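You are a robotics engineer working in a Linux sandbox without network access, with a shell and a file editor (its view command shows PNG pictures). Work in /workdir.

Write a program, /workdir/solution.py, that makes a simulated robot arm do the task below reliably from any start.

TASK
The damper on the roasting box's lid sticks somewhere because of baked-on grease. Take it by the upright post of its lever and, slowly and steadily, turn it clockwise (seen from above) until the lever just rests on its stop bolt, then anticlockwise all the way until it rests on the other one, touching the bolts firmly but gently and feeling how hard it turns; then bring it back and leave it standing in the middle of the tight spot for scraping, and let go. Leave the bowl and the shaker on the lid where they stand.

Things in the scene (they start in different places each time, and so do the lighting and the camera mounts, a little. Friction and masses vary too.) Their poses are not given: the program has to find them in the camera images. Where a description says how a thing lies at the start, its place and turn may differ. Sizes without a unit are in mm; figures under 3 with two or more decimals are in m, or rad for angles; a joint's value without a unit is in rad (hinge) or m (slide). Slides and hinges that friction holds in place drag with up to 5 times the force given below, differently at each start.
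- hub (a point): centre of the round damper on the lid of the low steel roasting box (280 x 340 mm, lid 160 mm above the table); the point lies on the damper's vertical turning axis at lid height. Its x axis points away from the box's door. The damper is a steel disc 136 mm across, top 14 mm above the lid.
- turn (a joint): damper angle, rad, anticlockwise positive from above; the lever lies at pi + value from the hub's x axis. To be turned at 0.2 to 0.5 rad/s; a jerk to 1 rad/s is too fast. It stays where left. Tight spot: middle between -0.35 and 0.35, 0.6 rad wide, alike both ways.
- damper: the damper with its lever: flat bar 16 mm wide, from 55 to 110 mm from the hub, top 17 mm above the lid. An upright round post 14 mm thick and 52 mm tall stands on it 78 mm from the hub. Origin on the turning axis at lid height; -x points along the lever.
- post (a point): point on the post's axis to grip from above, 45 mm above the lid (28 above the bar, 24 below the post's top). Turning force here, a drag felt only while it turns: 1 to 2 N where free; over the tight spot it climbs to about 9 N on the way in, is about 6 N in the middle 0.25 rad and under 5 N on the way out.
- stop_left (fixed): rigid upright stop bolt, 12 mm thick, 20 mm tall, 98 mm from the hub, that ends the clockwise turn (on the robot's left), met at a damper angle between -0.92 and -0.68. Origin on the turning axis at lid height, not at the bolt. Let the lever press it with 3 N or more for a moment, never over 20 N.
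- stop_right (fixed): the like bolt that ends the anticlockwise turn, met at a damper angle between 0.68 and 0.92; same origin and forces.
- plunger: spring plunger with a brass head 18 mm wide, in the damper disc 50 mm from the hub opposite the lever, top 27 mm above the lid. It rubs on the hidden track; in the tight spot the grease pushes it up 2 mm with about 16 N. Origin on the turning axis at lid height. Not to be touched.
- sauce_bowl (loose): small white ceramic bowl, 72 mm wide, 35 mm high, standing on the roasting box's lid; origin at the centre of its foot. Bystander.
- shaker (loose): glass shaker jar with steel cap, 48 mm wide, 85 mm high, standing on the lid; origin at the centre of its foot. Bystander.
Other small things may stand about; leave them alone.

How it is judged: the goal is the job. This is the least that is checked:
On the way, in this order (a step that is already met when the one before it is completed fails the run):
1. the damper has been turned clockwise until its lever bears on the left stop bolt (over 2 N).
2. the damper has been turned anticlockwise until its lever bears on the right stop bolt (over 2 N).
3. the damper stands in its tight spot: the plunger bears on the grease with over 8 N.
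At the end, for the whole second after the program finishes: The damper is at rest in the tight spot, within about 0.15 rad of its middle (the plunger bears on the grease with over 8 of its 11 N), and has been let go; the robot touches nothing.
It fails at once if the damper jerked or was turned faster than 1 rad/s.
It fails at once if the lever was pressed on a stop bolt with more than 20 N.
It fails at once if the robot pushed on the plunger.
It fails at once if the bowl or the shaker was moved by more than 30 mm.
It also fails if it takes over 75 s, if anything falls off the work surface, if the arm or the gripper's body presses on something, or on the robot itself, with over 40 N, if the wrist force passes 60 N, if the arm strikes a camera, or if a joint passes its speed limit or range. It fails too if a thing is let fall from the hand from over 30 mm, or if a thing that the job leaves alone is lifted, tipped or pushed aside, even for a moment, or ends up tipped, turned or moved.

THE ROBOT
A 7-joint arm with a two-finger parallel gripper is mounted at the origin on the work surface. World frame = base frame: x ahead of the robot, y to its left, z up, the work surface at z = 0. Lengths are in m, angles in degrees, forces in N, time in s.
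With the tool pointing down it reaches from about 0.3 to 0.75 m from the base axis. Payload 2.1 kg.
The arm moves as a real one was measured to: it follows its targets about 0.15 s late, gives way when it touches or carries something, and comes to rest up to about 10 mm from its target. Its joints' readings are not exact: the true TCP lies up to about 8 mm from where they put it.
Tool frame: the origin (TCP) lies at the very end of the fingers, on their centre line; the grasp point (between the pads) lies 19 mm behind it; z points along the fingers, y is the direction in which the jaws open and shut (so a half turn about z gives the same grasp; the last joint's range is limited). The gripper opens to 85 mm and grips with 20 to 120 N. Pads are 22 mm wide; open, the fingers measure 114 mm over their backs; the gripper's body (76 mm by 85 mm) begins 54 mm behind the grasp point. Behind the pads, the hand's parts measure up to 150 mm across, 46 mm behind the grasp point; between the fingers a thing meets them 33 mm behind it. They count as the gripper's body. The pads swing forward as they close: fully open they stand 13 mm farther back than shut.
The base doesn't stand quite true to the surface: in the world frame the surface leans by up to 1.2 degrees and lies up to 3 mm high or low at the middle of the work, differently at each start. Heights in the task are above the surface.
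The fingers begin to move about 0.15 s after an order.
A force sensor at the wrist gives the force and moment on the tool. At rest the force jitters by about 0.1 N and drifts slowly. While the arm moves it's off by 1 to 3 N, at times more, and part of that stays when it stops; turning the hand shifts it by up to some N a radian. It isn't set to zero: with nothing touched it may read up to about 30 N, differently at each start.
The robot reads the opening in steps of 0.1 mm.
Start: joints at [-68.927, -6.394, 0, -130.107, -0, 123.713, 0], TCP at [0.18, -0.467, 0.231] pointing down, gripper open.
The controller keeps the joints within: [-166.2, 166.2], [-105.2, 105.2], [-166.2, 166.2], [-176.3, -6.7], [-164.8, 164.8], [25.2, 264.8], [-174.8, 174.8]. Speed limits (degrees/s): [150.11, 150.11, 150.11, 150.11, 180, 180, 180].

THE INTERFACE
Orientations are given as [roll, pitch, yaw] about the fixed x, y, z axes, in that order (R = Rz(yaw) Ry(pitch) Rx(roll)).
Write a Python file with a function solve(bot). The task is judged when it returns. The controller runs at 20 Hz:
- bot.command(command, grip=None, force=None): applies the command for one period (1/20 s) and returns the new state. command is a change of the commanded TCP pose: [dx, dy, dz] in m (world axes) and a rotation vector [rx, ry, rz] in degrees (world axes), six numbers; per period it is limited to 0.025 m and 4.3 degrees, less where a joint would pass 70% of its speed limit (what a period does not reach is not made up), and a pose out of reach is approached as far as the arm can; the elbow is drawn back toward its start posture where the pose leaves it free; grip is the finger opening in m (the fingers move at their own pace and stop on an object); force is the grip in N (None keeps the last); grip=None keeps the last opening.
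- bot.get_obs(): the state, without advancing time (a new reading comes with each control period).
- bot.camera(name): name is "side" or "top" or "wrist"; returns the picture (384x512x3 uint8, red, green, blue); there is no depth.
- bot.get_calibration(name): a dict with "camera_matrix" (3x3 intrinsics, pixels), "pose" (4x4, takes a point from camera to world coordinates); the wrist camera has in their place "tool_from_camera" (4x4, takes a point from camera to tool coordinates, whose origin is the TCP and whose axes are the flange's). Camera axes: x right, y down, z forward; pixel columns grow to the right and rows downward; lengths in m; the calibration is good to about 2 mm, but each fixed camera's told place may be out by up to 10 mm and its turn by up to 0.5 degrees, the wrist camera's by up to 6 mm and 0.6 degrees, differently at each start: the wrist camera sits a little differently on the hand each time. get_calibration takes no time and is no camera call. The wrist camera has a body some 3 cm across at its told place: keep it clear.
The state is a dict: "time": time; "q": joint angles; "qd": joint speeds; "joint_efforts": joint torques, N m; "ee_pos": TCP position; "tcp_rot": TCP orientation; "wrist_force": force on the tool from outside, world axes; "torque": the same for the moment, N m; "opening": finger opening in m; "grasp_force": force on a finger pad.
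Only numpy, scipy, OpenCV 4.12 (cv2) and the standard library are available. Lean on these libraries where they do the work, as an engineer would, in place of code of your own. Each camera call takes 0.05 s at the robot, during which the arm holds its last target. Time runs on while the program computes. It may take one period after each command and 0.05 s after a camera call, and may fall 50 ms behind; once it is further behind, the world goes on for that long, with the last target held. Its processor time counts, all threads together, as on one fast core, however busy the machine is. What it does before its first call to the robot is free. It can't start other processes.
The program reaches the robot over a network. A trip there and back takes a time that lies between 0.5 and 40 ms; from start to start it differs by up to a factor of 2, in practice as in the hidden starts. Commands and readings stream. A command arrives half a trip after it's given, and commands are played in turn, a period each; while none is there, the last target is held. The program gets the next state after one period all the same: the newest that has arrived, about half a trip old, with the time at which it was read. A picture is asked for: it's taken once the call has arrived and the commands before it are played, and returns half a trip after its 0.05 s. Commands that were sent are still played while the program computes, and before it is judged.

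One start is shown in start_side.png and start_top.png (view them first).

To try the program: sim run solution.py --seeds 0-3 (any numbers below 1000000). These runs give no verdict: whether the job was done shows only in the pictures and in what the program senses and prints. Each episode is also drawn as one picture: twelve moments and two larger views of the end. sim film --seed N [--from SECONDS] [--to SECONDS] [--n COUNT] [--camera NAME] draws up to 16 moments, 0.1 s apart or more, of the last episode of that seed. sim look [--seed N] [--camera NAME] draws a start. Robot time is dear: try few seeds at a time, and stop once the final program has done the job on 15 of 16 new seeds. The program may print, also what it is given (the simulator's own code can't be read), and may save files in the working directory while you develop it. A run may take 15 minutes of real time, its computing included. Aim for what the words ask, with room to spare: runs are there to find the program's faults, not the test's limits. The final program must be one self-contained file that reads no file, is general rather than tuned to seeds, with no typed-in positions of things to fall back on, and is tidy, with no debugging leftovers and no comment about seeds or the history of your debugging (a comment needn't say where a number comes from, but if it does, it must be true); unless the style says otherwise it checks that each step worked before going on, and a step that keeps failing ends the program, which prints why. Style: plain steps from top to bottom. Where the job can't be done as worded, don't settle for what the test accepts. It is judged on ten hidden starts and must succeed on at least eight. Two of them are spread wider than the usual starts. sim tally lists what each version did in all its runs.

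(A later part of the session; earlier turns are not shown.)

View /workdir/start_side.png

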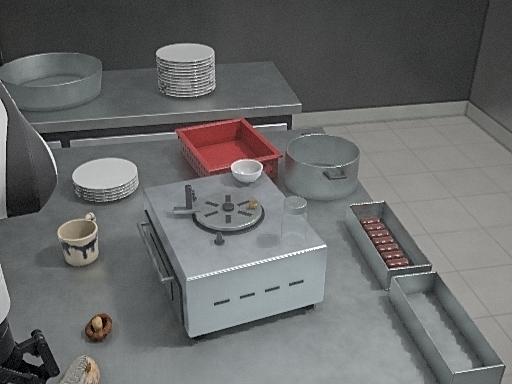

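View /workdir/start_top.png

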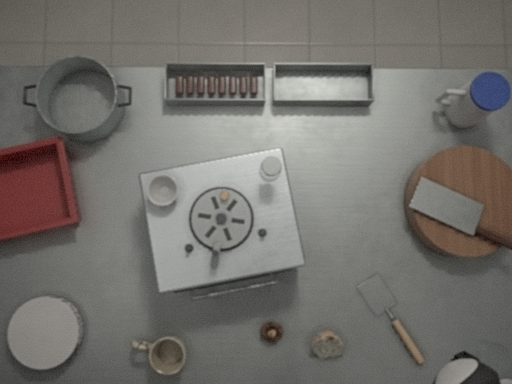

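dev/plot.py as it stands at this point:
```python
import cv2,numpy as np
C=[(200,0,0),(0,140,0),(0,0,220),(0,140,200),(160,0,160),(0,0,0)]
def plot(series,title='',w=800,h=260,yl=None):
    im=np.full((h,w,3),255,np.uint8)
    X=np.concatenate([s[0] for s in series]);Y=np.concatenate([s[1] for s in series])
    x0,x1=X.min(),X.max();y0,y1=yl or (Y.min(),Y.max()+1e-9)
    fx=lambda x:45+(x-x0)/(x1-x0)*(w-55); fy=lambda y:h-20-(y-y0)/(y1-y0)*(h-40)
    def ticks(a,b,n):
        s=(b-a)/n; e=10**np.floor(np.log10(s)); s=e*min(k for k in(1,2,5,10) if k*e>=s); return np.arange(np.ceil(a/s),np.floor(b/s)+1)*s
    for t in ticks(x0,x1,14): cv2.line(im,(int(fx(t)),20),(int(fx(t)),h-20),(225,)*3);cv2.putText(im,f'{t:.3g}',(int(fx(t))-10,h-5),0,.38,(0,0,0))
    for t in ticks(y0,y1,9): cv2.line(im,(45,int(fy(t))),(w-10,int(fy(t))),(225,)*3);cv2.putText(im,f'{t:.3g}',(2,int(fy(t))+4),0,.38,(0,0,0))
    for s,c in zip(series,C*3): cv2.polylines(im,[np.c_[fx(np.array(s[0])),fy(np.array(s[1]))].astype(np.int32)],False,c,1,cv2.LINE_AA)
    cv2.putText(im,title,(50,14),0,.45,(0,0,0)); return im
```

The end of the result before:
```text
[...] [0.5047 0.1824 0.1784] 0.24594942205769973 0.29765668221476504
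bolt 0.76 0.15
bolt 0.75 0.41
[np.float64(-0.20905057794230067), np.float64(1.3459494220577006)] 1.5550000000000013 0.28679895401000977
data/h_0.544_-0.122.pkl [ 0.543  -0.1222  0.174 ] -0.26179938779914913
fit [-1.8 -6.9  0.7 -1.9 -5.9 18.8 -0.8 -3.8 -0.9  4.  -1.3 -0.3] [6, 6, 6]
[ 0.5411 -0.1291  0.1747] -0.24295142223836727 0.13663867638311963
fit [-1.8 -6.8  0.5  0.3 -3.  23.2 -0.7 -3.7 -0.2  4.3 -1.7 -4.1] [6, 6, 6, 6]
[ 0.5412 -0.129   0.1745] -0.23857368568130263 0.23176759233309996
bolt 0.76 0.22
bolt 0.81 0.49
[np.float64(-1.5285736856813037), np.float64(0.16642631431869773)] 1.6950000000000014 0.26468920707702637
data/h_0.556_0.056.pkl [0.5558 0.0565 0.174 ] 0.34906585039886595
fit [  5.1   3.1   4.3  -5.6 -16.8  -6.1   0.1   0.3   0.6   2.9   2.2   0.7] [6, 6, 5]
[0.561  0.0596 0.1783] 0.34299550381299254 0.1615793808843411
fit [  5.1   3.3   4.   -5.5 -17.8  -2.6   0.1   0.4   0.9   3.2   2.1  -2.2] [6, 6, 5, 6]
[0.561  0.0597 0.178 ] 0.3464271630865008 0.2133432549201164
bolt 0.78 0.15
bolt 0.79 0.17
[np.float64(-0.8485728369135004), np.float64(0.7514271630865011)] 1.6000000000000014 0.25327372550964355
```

```bash
cd /workdir; cat > dev/mot.py <<'E'


# ---------------------------------------------------------------- moving

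class Arm:
    """Keeps the commanded pose and the latest readings."""

    def __init__(self, bot):
        self.bot = bot
        self.force_zero = np.zeros(3)
        self.read(bot.get_obs())
        self.target_position, self.target_rotation = self.position, self.rotation

    def read(self, state):
        self.state = state
        self.position = np.array(state["ee_pos"])
        self.rotation = Rotation.from_euler("xyz", state["tcp_rot"], degrees=True)
        self.force = np.array(state["wrist_force"]) - self.force_zero

    def send(self, position, rotation, **grip):
        turn = (rotation * self.target_rotation.inv()).as_rotvec(degrees=True)
        self.read(self.bot.command([*(position - self.target_position), *turn], **grip))
        self.target_position, self.target_rotation = position, rotation

    def hold(self, seconds, **grip):
        forces = []
        for _ in range(round(seconds / DT)):
            self.send(self.target_position, self.target_rotation, **grip)
            forces.append(self.force)
        return np.mean(forces, axis=0)

    def zero_force(self):
        self.force_zero = self.force_zero + self.hold(0.4)

    def move(self, position, rotation, seconds, max_force=15.0):
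        start_position, start_rotation = self.target_position, self.target_rotation
        turn = (rotation * start_rotation.inv()).as_rotvec()
        for phase in np.linspace(0, np.pi, round(seconds / DT) + 1)[1:]:
            share = (1 - np.cos(phase)) / 2
            self.send(start_position + share * (position - start_position),
                      Rotation.from_rotvec(share * turn) * start_rotation)
            if np.linalg.norm(self.force) > max_force:
                raise StepFailed("the hand met something on its way")

    def settle(self, position, rotation, tolerance):
        self.hold(0.25)
        for _ in range(60):
            miss = position - self.position
            turn = (rotation * self.rotation.inv()).as_rotvec()
            if np.linalg.norm(miss) < tolerance and np.linalg.norm(turn) < 0.012:
                break
            self.send(self.target_position + 0.12 * miss, Rotation.from_rotvec(0.1 * turn) * self.target_rotation)
        return np.linalg.norm(position - self.position)


def solve(bot):
    centre, heading = find_damper_from_above(bot)
    arm = Arm(bot)
    arm.zero_force()
    cal = bot.get_calibration("wrist"); K, M = cal["camera_matrix"], cal["tool_from_camera"]
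    arm.move(arm.position + 0.09 * UP, arm.rotation, 0.9)
    arm.move(centre + 0.15 * UP, hand_down(heading - 0.8), 3)
    S = []
    for turn in (-0.8, 0.8, 0):
        arm.move(centre + 0.11 * UP, hand_down(heading + turn), 1.0 + 0.5 * (turn > 0))
        arm.hold(0.6)
        picture = bot.camera("wrist")
        arm.read(bot.get_obs())
        hand = transform(arm.position, arm.rotation)
        S.append((hand, *find_slots(picture, K, hand @ M, centre, heading)))
    centre, heading, M, err = fit_damper(S, K, M, centre, heading)
    hub = centre - DISC_TOP * UP
    stops = find_stops(picture, K, hand @ M, hub, heading)
    print(hub, heading, err, stops)
    G = hub + 0.029 * UP
    post = G - POST_RADIUS * direction(heading)
    arm.hold(0.05, grip=0.055, force=20)
    arm.move(post + 0.06 * UP, hand_down(heading), 1.2)
    print(arm.settle(post + 0.06 * UP, hand_down(heading), 0.002))
    arm.zero_force()
    arm.move(arm.target_position - 0.06 * UP, arm.target_rotation, 1.5, 8)
    print(arm.settle(post, hand_down(heading), 0.0008))
    arm.hold(0.6, grip=0.026)
    arm.zero_force()
    bot.camera('wrist')
    for g in np.arange(0.026, 0.008, -0.0005):
        arm.hold(DT, grip=g)
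    arm.hold(0.5, grip=0.0, force=50)
    print(arm.state['opening'], arm.state['grasp_force'], arm.force)
    bot.camera('wrist')
    cmd = heading
    off = arm.target_position - post
    roff = arm.target_rotation * hand_down(heading).inv()
    for sense, stop in ((-1, stops[0]), (1, stops[1]), (-1, None)):
        w = 0
        for i in range(200):
            v = G - arm.position
            ang = heading + wrap(np.arctan2(v[1], v[0]) - heading)
            n = direction(ang); t = -direction(ang + np.pi / 2)
            drag = -sense * arm.force @ t
            off = off + DT * 0.002 * (arm.force - (arm.force @ t) * t)
            near = stop is not None and sense * (stop - ang) < 0.1
            if near and drag > 8 or drag > 16: break
            if stop is None and ang < np.mean(stops) - 0.6: break
            w += np.clip((0.22 if near else 0.3) - w, -.03, .04)
            cmd += sense * w * DT
            roff = Rotation.from_rotvec(0.05 * (hand_down(ang) * arm.rotation.inv()).as_rotvec()) * roff
            arm.send(G - POST_RADIUS * direction(cmd) + off, roff * hand_down(cmd))
            LOG.append((arm.state['time'], sense, ang, cmd, drag, arm.force @ n, arm.force[2], np.hypot(*v[:2]), -v[2]))
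        for i in range(12):
            arm.hold(DT)
            v = G - arm.position
            ang = heading + wrap(np.arctan2(v[1], v[0]) - heading)
            LOG.append((arm.state['time'], sense, ang, cmd, -sense * arm.force @ t, arm.force @ n, arm.force[2], np.hypot(*v[:2]), -v[2]))
        bot.camera('wrist')
    LOG.append(stops)
    arm.hold(1, grip=0.05)
    arm.move(arm.target_position + 0.08 * UP, arm.target_rotation, 1.2)
E
cat > dev/wrap.py <<'E'

import pickle
LOG=[]
_solve=solve
class _Spy:
    def __init__(s,b): s.b=b; s.states=[]; s.pics=[]
    def command(s,c,**k):
        o=s.b.command(c,**k); s.states.append(dict(o,cmd=list(c),**{'k_'+a:b for a,b in k.items()})); return o
    def get_obs(s): return s.b.get_obs()
    def get_calibration(s,n): return s.b.get_calibration(n)
    def camera(s,n):
        p=s.b.camera(n); s.pics.append((n,p,s.b.get_obs())); return p
def solve(bot):
    np.set_printoptions(precision=4,suppress=True,linewidth=150)
    s=_Spy(bot); tag='%.2f'%bot.get_obs()['wrist_force'][0]
    try: _solve(s)
    finally:
        print('tag',tag)
        pickle.dump(dict(states=s.states,pics=s.pics,log=LOG,cal={n:bot.get_calibration(n) for n in ('top','wrist','side')}),open(f'data/r_{tag}.pkl','wb'))
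E
cat dev/vis.py dev/mot.py dev/wrap.py > dev/p2.py; sim run dev/p2.py --seeds 1-3
```

```text
seed 1: ran (38.57 s)
  peaks (forces smoothed over 0.04 s; joint_speed as a share of its limit): {'wrist_N': 10.09, 'joint_speed': 0.47}
  printed:
    fit [ 11.6 -12.4   5.2  -4.6  -1.3 -14.5   3.8  -2.6  -0.2   2.7   3.6   0.2] [6, 6, 6]
    bolt 0.75 0.16
    bolt 0.76 0.4
    [0.5046 0.1826 0.1652] 0.24729518266481842 0.16057830229444764 [np.float64(-0.207704817335182), np.float64(1.3622951826648195)]
    0.00033414942795053216
    0.00045987221249838467
    0.012768000000000002 56.59081220626831 [-4.4353 -0.1372  3.87  ]
    tag 1.11
seed 2: ran (41.87 s)
  peaks (forces smoothed over 0.04 s; joint_speed as a share of its limit): {'wrist_N': 11.12, 'joint_speed': 0.48}
  printed:
    fit [-1.9 -6.5  0.2 -0.9 -5.3 18.3 -1.  -4.1 -1.   3.4 -1.  -0.2] [6, 6, 6]
    bolt 0.8 0.13
    bolt 0.79 0.42
    [ 0.5411 -0.1287  0.1602] -0.24354643415465188 0.1304323451753303 [np.float64(-1.538546434154653), np.float64(0.1664535658453485)]
    0.000607748749239903
    0.00046526660106368926
    0.012768000000000002 56.679187417030334 [-4.2906  1.5987  4.1976]
    tag -0.28
seed 3: ran (41.11 s)
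  peaks (forces smoothed over 0.04 s; joint_speed as a share of its limit): {'wrist_N': 10.52, 'joint_speed': 0.48}
  printed:
    fit [  5.    3.4   4.   -4.3 -16.7  -7.    0.    0.    0.5   2.1   2.2   0.7] [6, 6, 6]
    bolt 0.78 0.17
    bolt 0.78 0.19
    [0.5608 0.0599 0.164 ] 0.34204489782428943 0.2374662850420901 [np.float64(-0.8679551021757117), np.float64(0.7470448978242898)]
    0.0005785790027731682
    0.0004878852596930039
    0.012768000000000002 56.15077078342438 [-4.8011  1.4158  3.5609]
    tag 3.44
seed 1 drawn, picture: /workdir/pics/film_7_1.png
seed 2 drawn, picture: /workdir/pics/film_7_2.png
seed 3 drawn, picture: /workdir/pics/film_7_3.png
3 run
```

```bash
cd /workdir; cat > dev/a4.py <<'E'
import pickle,sys,cv2,numpy as np
from plot import plot
R=[];V=[]
for tag in sys.argv[1:]:
    d=pickle.load(open(f'data/r_{tag}.pkl','rb')); st=d['log'][-1]; L=np.array(d['log'][:-1]); t,s,a,c,dr,fr,fz,r,z=L.T[:9]; m=np.mean(st)
    S=d['states']; T=np.array([x['time'] for x in S]); rot=np.array([x['tcp_rot'] for x in S]); k=(T>=t[0])&(T<=t[-1])
    seg=np.split(np.arange(len(t)),np.where(np.diff(s))[0]+1)
    R.append(np.vstack([plot([(a[i]-m,dr[i]) for i in seg]+[(np.array([x,x])-m,np.array([0,10])) for x in st],tag+' drag vs angle',640,300),
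      plot([(t,np.gradient(a,t)),(t,c-a)],'speed, lead',640),plot([(t,dr),(t,fr),(t,fz)],'drag fr fz',640),plot([(t,(r-.078)*1e3),(t,z*1e3),(T[k],rot[k,0]%360-180),(T[k],rot[k,1]),(t,np.interp(t,T,rot[:,2])-np.degrees(a))],'r z roll pitch yaw',640)]))
    V.append(np.hstack([p[1][...,::-1] for p in d['pics'][-5:-1]]))
cv2.imwrite('m.png',np.hstack(R));cv2.imwrite('m2.png',np.vstack(V))
E
python3 dev/a4.py 1.11 -0.28 3.44
```

View /workdir/m.png

View /workdir/m2.png

View /workdir/pics/film_7_2.png

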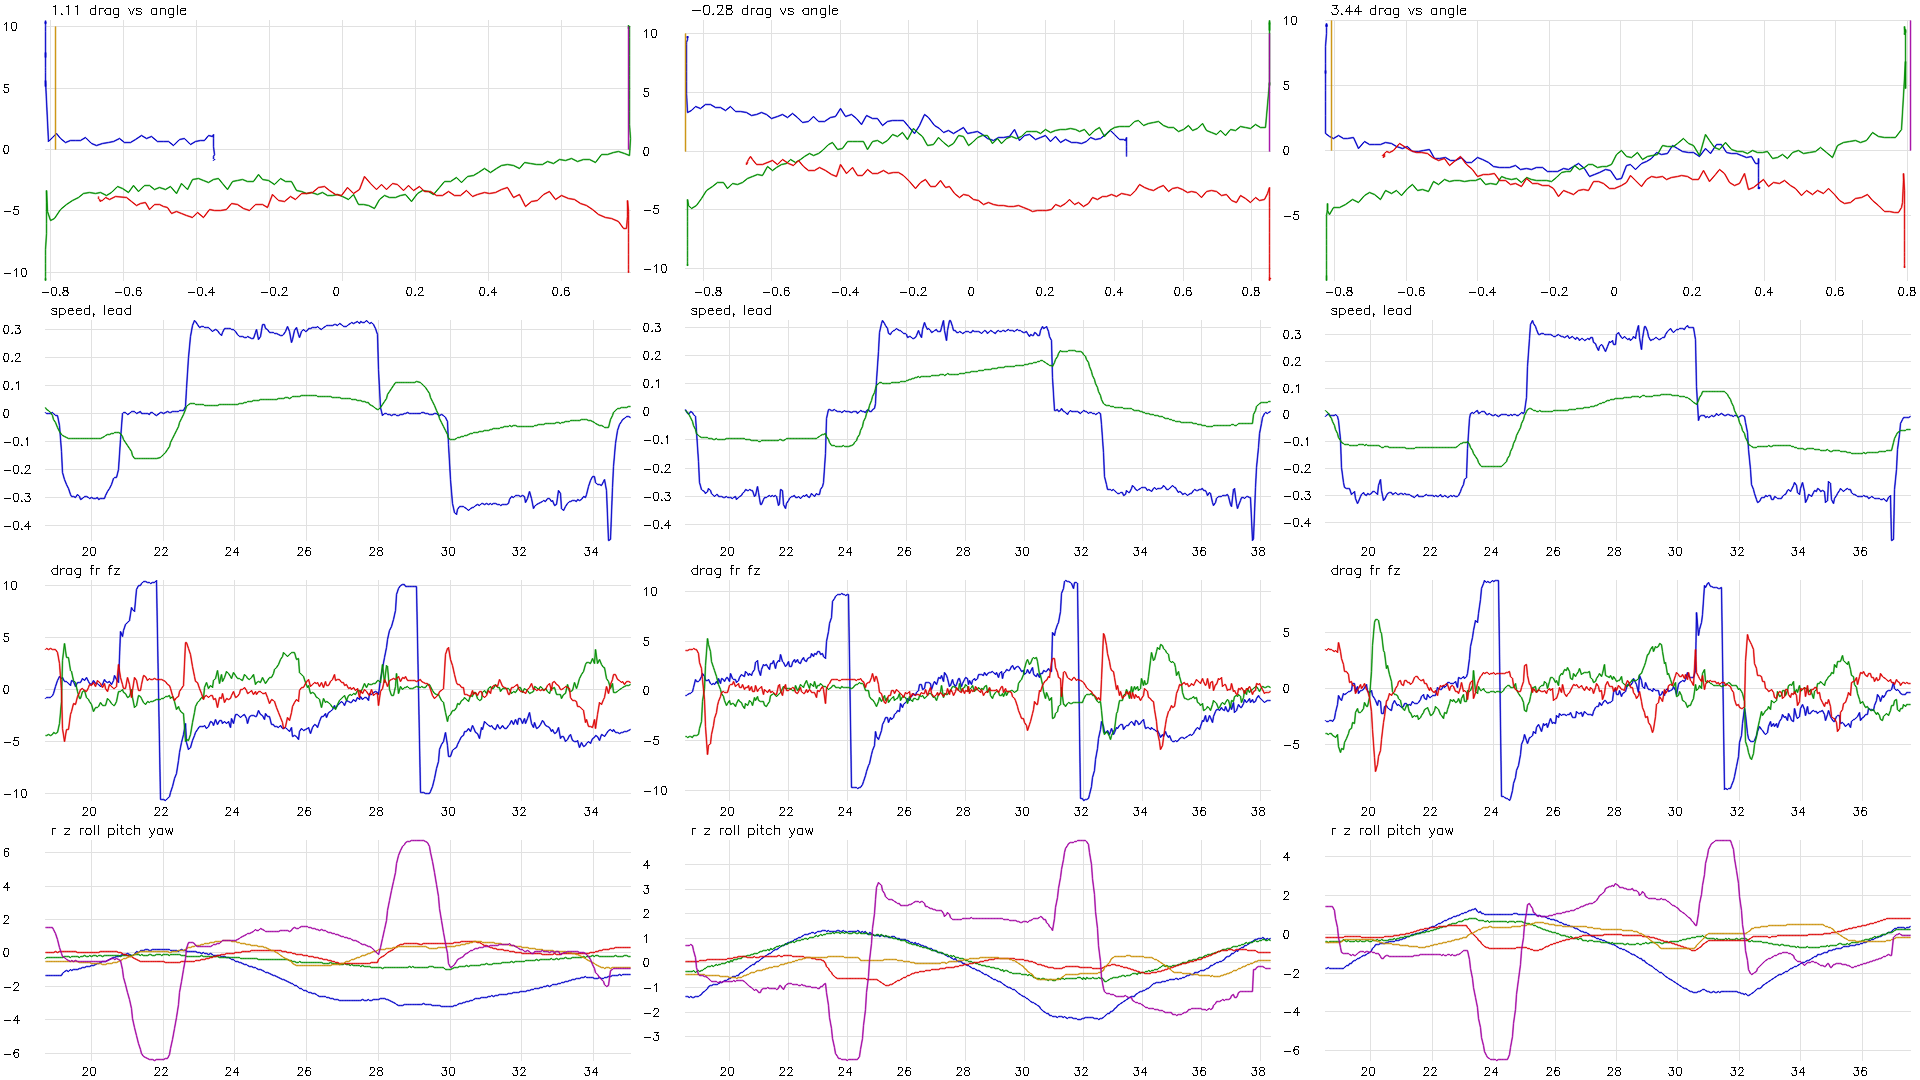

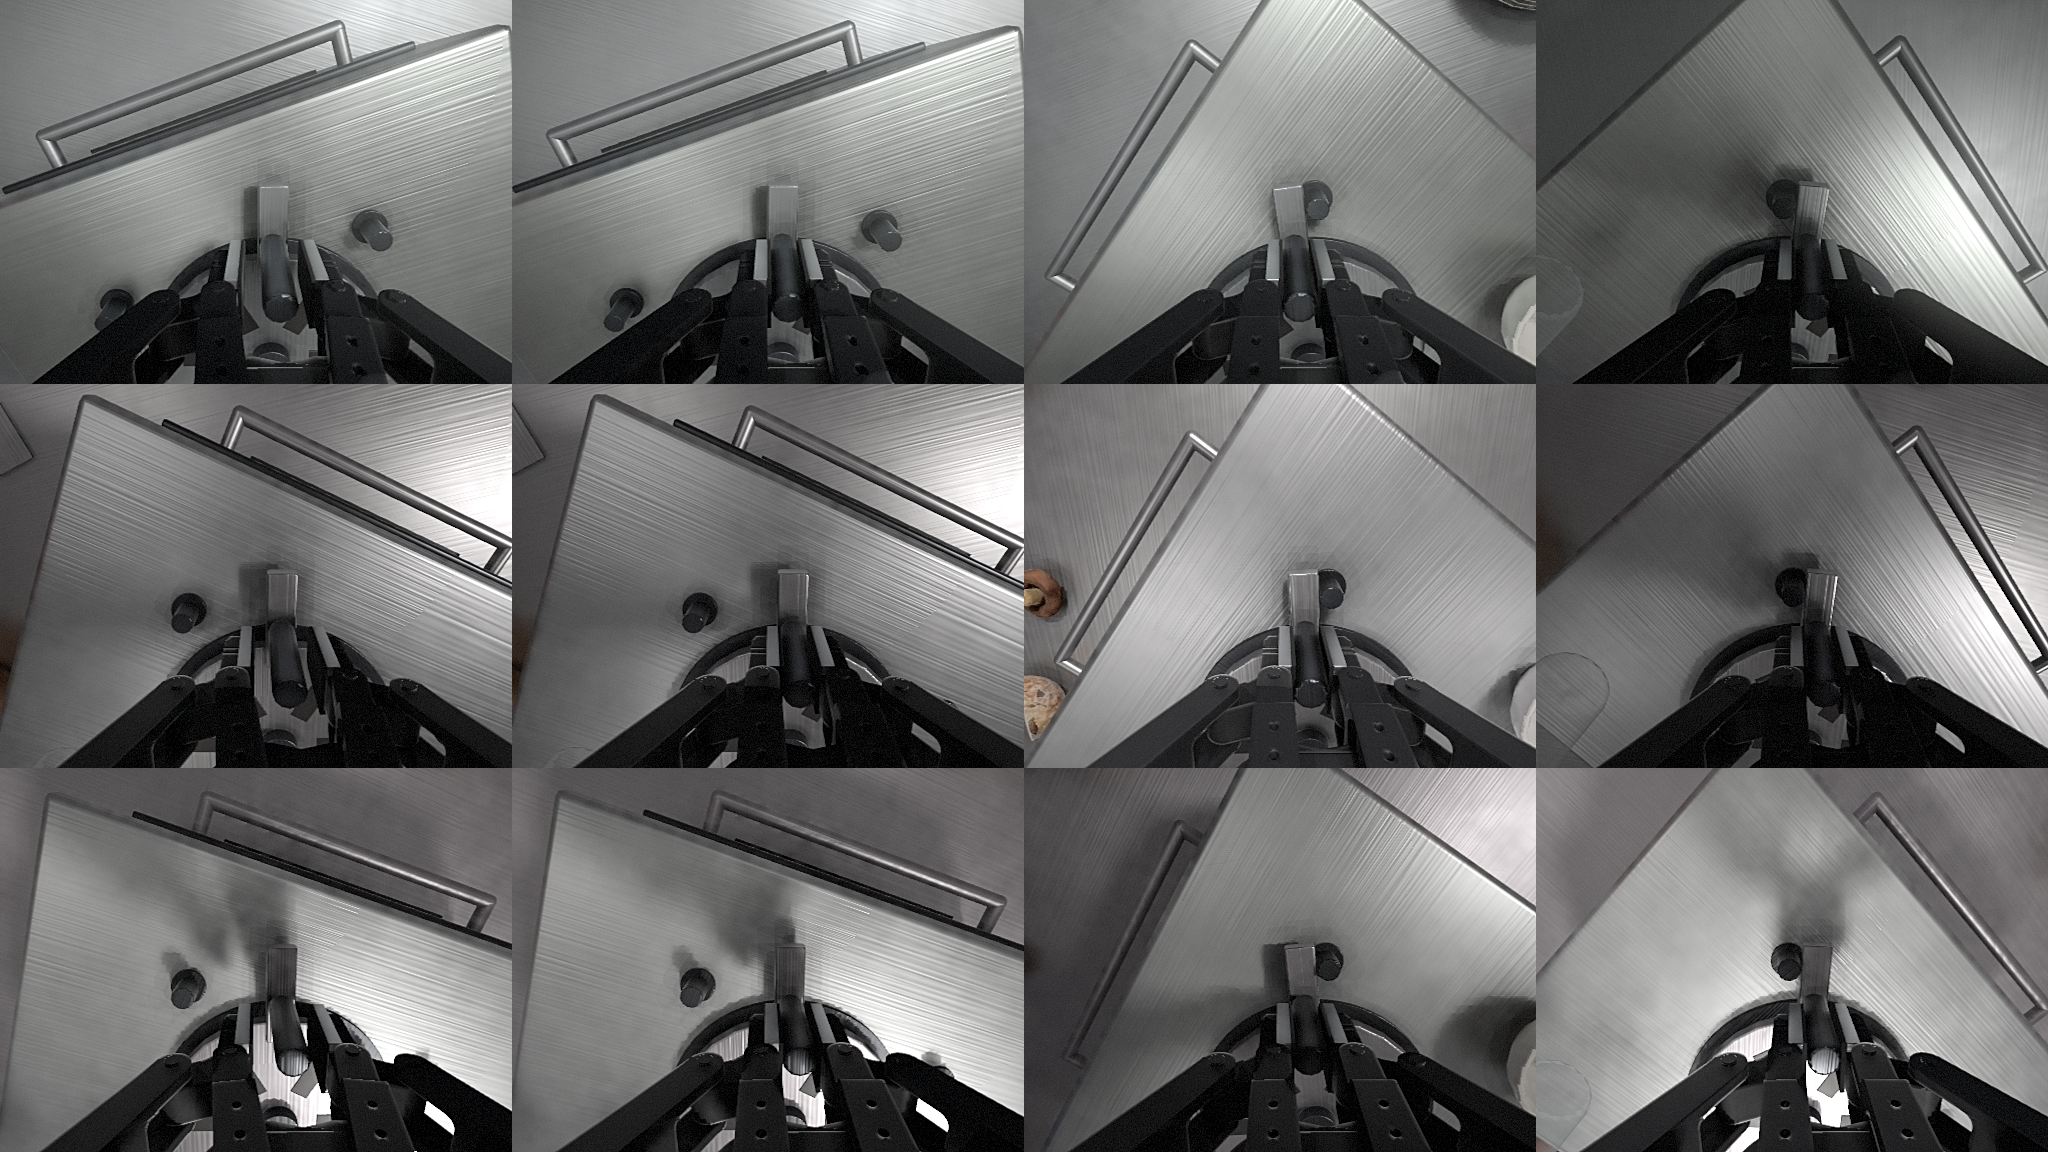

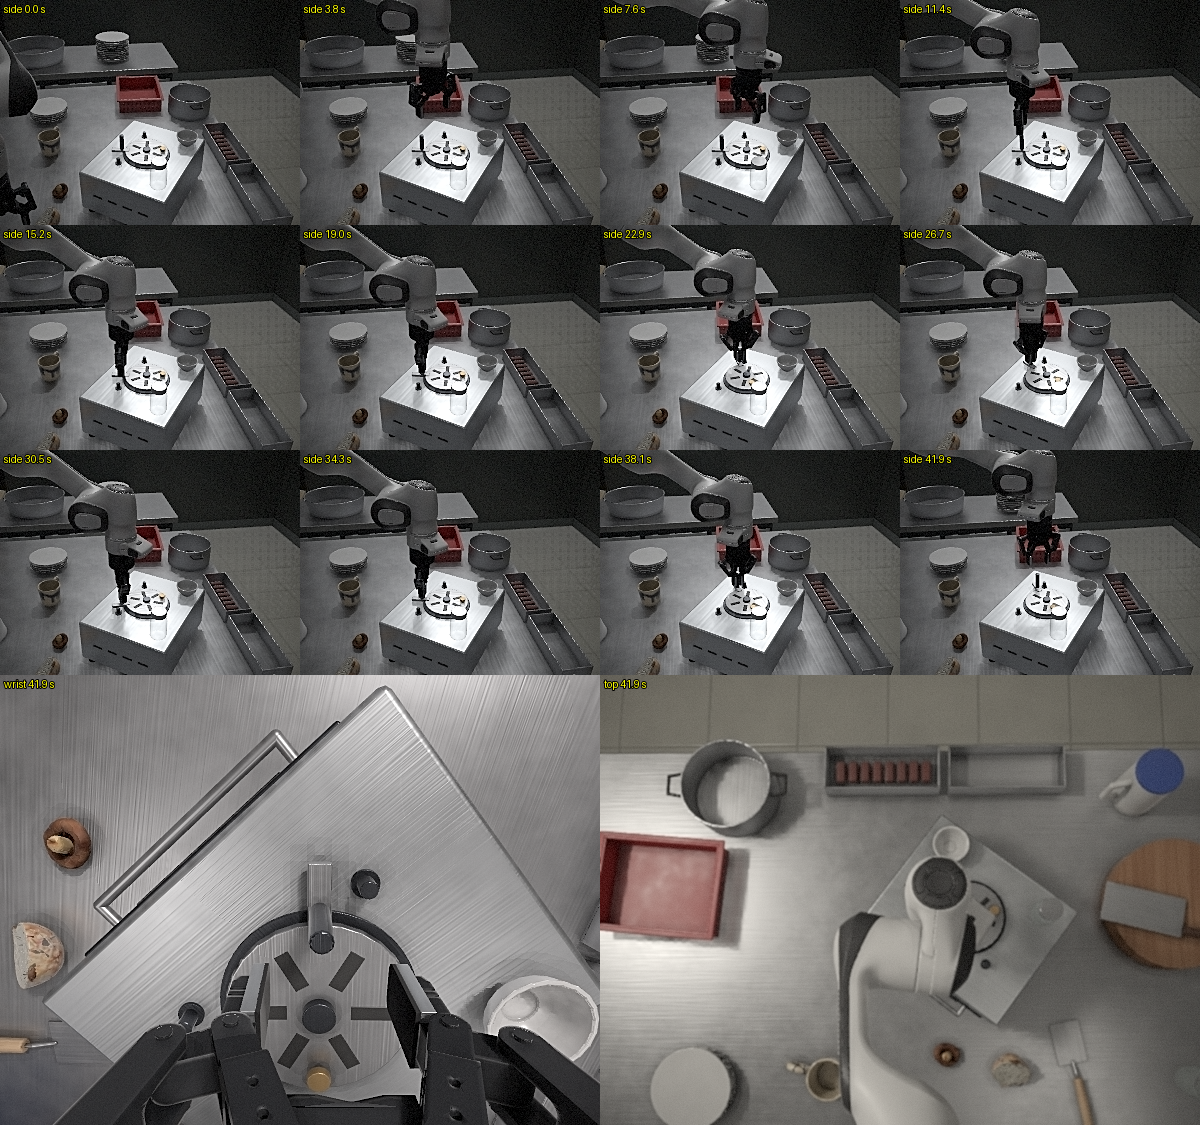

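```bash
cd /workdir; cat > dev/a5.py <<'E'
import pickle,sys,cv2,numpy as np
from plot import plot
R=[];V=[]
for tag in sys.argv[1:]:
    d=pickle.load(open(f'data/r_{tag}.pkl','rb')); st=d['log'][-1]; L=np.array(d['log'][:-1]); t,s,a,c,dr,fr,fz,r,z=L.T[:9]; m=np.mean(st)
    S=d['states']; g=lambda k:np.array([x[k] for x in S]);T=g('time'); Q=g('torque'); Q=Q-Q[(T>t[0]-3.0)&(T<t[0]-2.6)].mean(0)
    tz=np.interp(t,T,Q[:,2]); tot=dr-s*tz/.078
    seg=np.split(np.arange(len(t)),np.where(np.diff(s))[0]+1)
    R.append(np.vstack([plot([(a[i]-m,tot[i]) for i in seg],tag+' total drag vs angle',640,400),plot([(T,Q[:,i]) for i in range(3)],'torque',640),plot([(t,tot),(t,dr)],'tot',640),plot([(T,g('grasp_force')),(T,g('opening')*1e3)],'grip',640)]))
cv2.imwrite('m.png',np.hstack(R))
E
python3 dev/a5.py 1.11 -0.28 3.44
```

View /workdir/m.png

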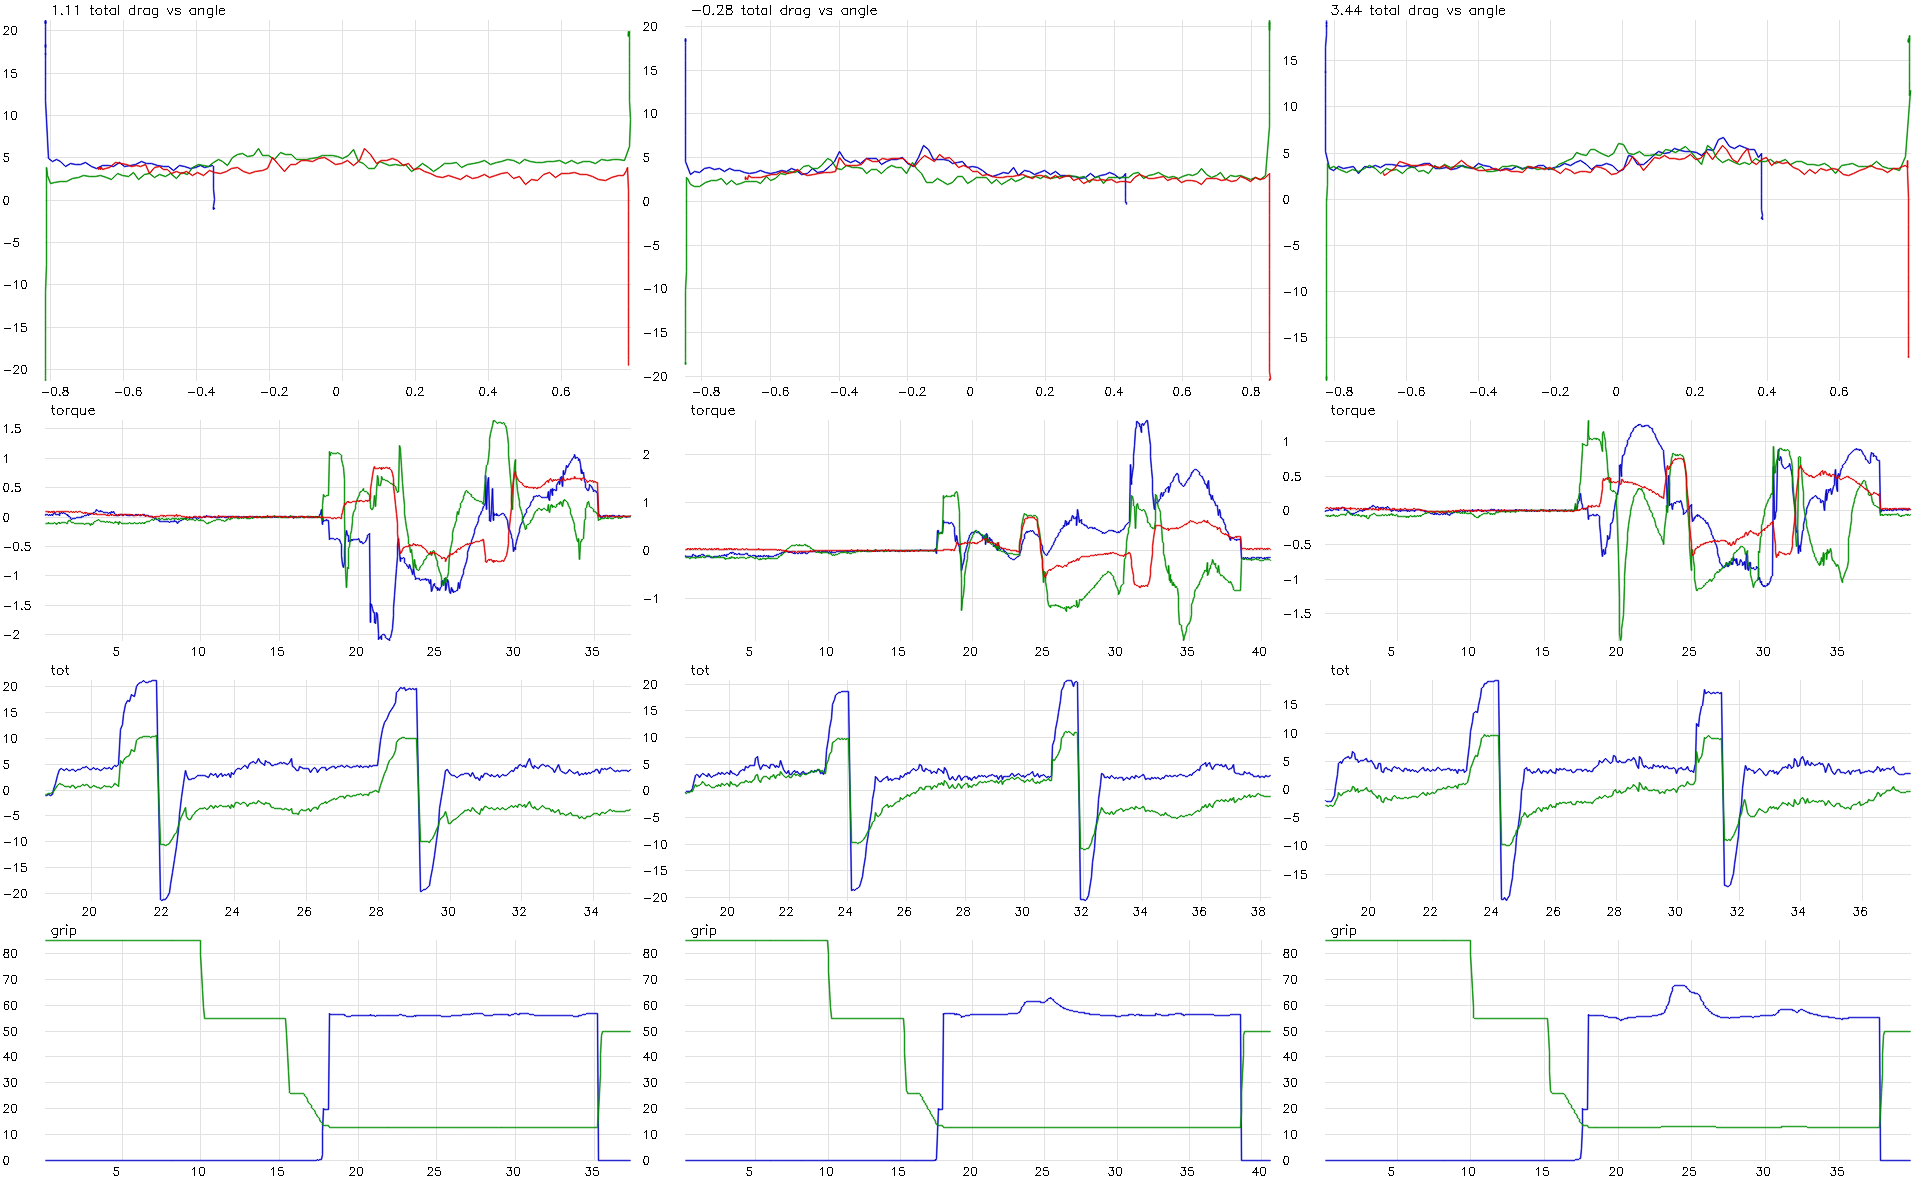

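```bash
cd /workdir; cat > dev/a6.py <<'E'
import pickle,sys,cv2,numpy as np
from plot import plot
from scipy.spatial.transform import Rotation as Ro
ser=[];R=[]
for tag,mid,hub in (('1.11',-.07,(.5046,.1826)),('-0.28',-.275,(.5411,-.1287)),('3.44',.13,(.5608,.0599))):
    d=pickle.load(open(f'data/r_{tag}.pkl','rb')); st=d['log'][-1]; t0=d['log'][0][0]
    S=d['states']; g=lambda k:np.array([x[k] for x in S]);T=g('time'); z=(T>t0-2.6)&(T<t0-2.2); Q=g('torque'); Q=Q-Q[z].mean(0);F=g('wrist_force');F=F-F[z].mean(0)
    ax=-Ro.from_euler('xyz',g('tcp_rot'),degrees=True).as_matrix()[:,:,2]
    r=g('ee_pos')[:,:2]-hub; a=np.arctan2(-r[:,1],-r[:,0])-np.mean(st)
    M=((Q*ax).sum(1)+r[:,0]*F[:,1]-r[:,1]*F[:,0])/.078
    w=np.gradient(a,T); ok=(T>t0)&(T<d['log'][-2][0])&(abs(w)>.15); idx=np.where(ok)[0]
    for i in np.split(idx,np.where(np.diff(idx)>3)[0]+1):
        s=np.sign(w[i].mean()); u=s*(a[i]-mid); y=-s*M[i]
        k=abs(u)>.33
        if k.sum()>40: ser.append((u,y-np.polyval(np.polyfit(u[k],y[k],1),u)))
    R.append(plot([(a[i],-np.sign(w[i])*M[i]) for i in np.split(idx,np.where(np.diff(idx)>3)[0]+1)],tag,1400,220))
G=np.arange(-.6,.6,.01); mean=np.mean([np.interp(G,*s) for s in ser],0)
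cv2.imwrite('m.png',np.vstack(R+[plot(ser,'all',1400,300),plot([(G,mean)],'mean',1400,300)]))
E
python3 dev/a6.py
```

View /workdir/m.png

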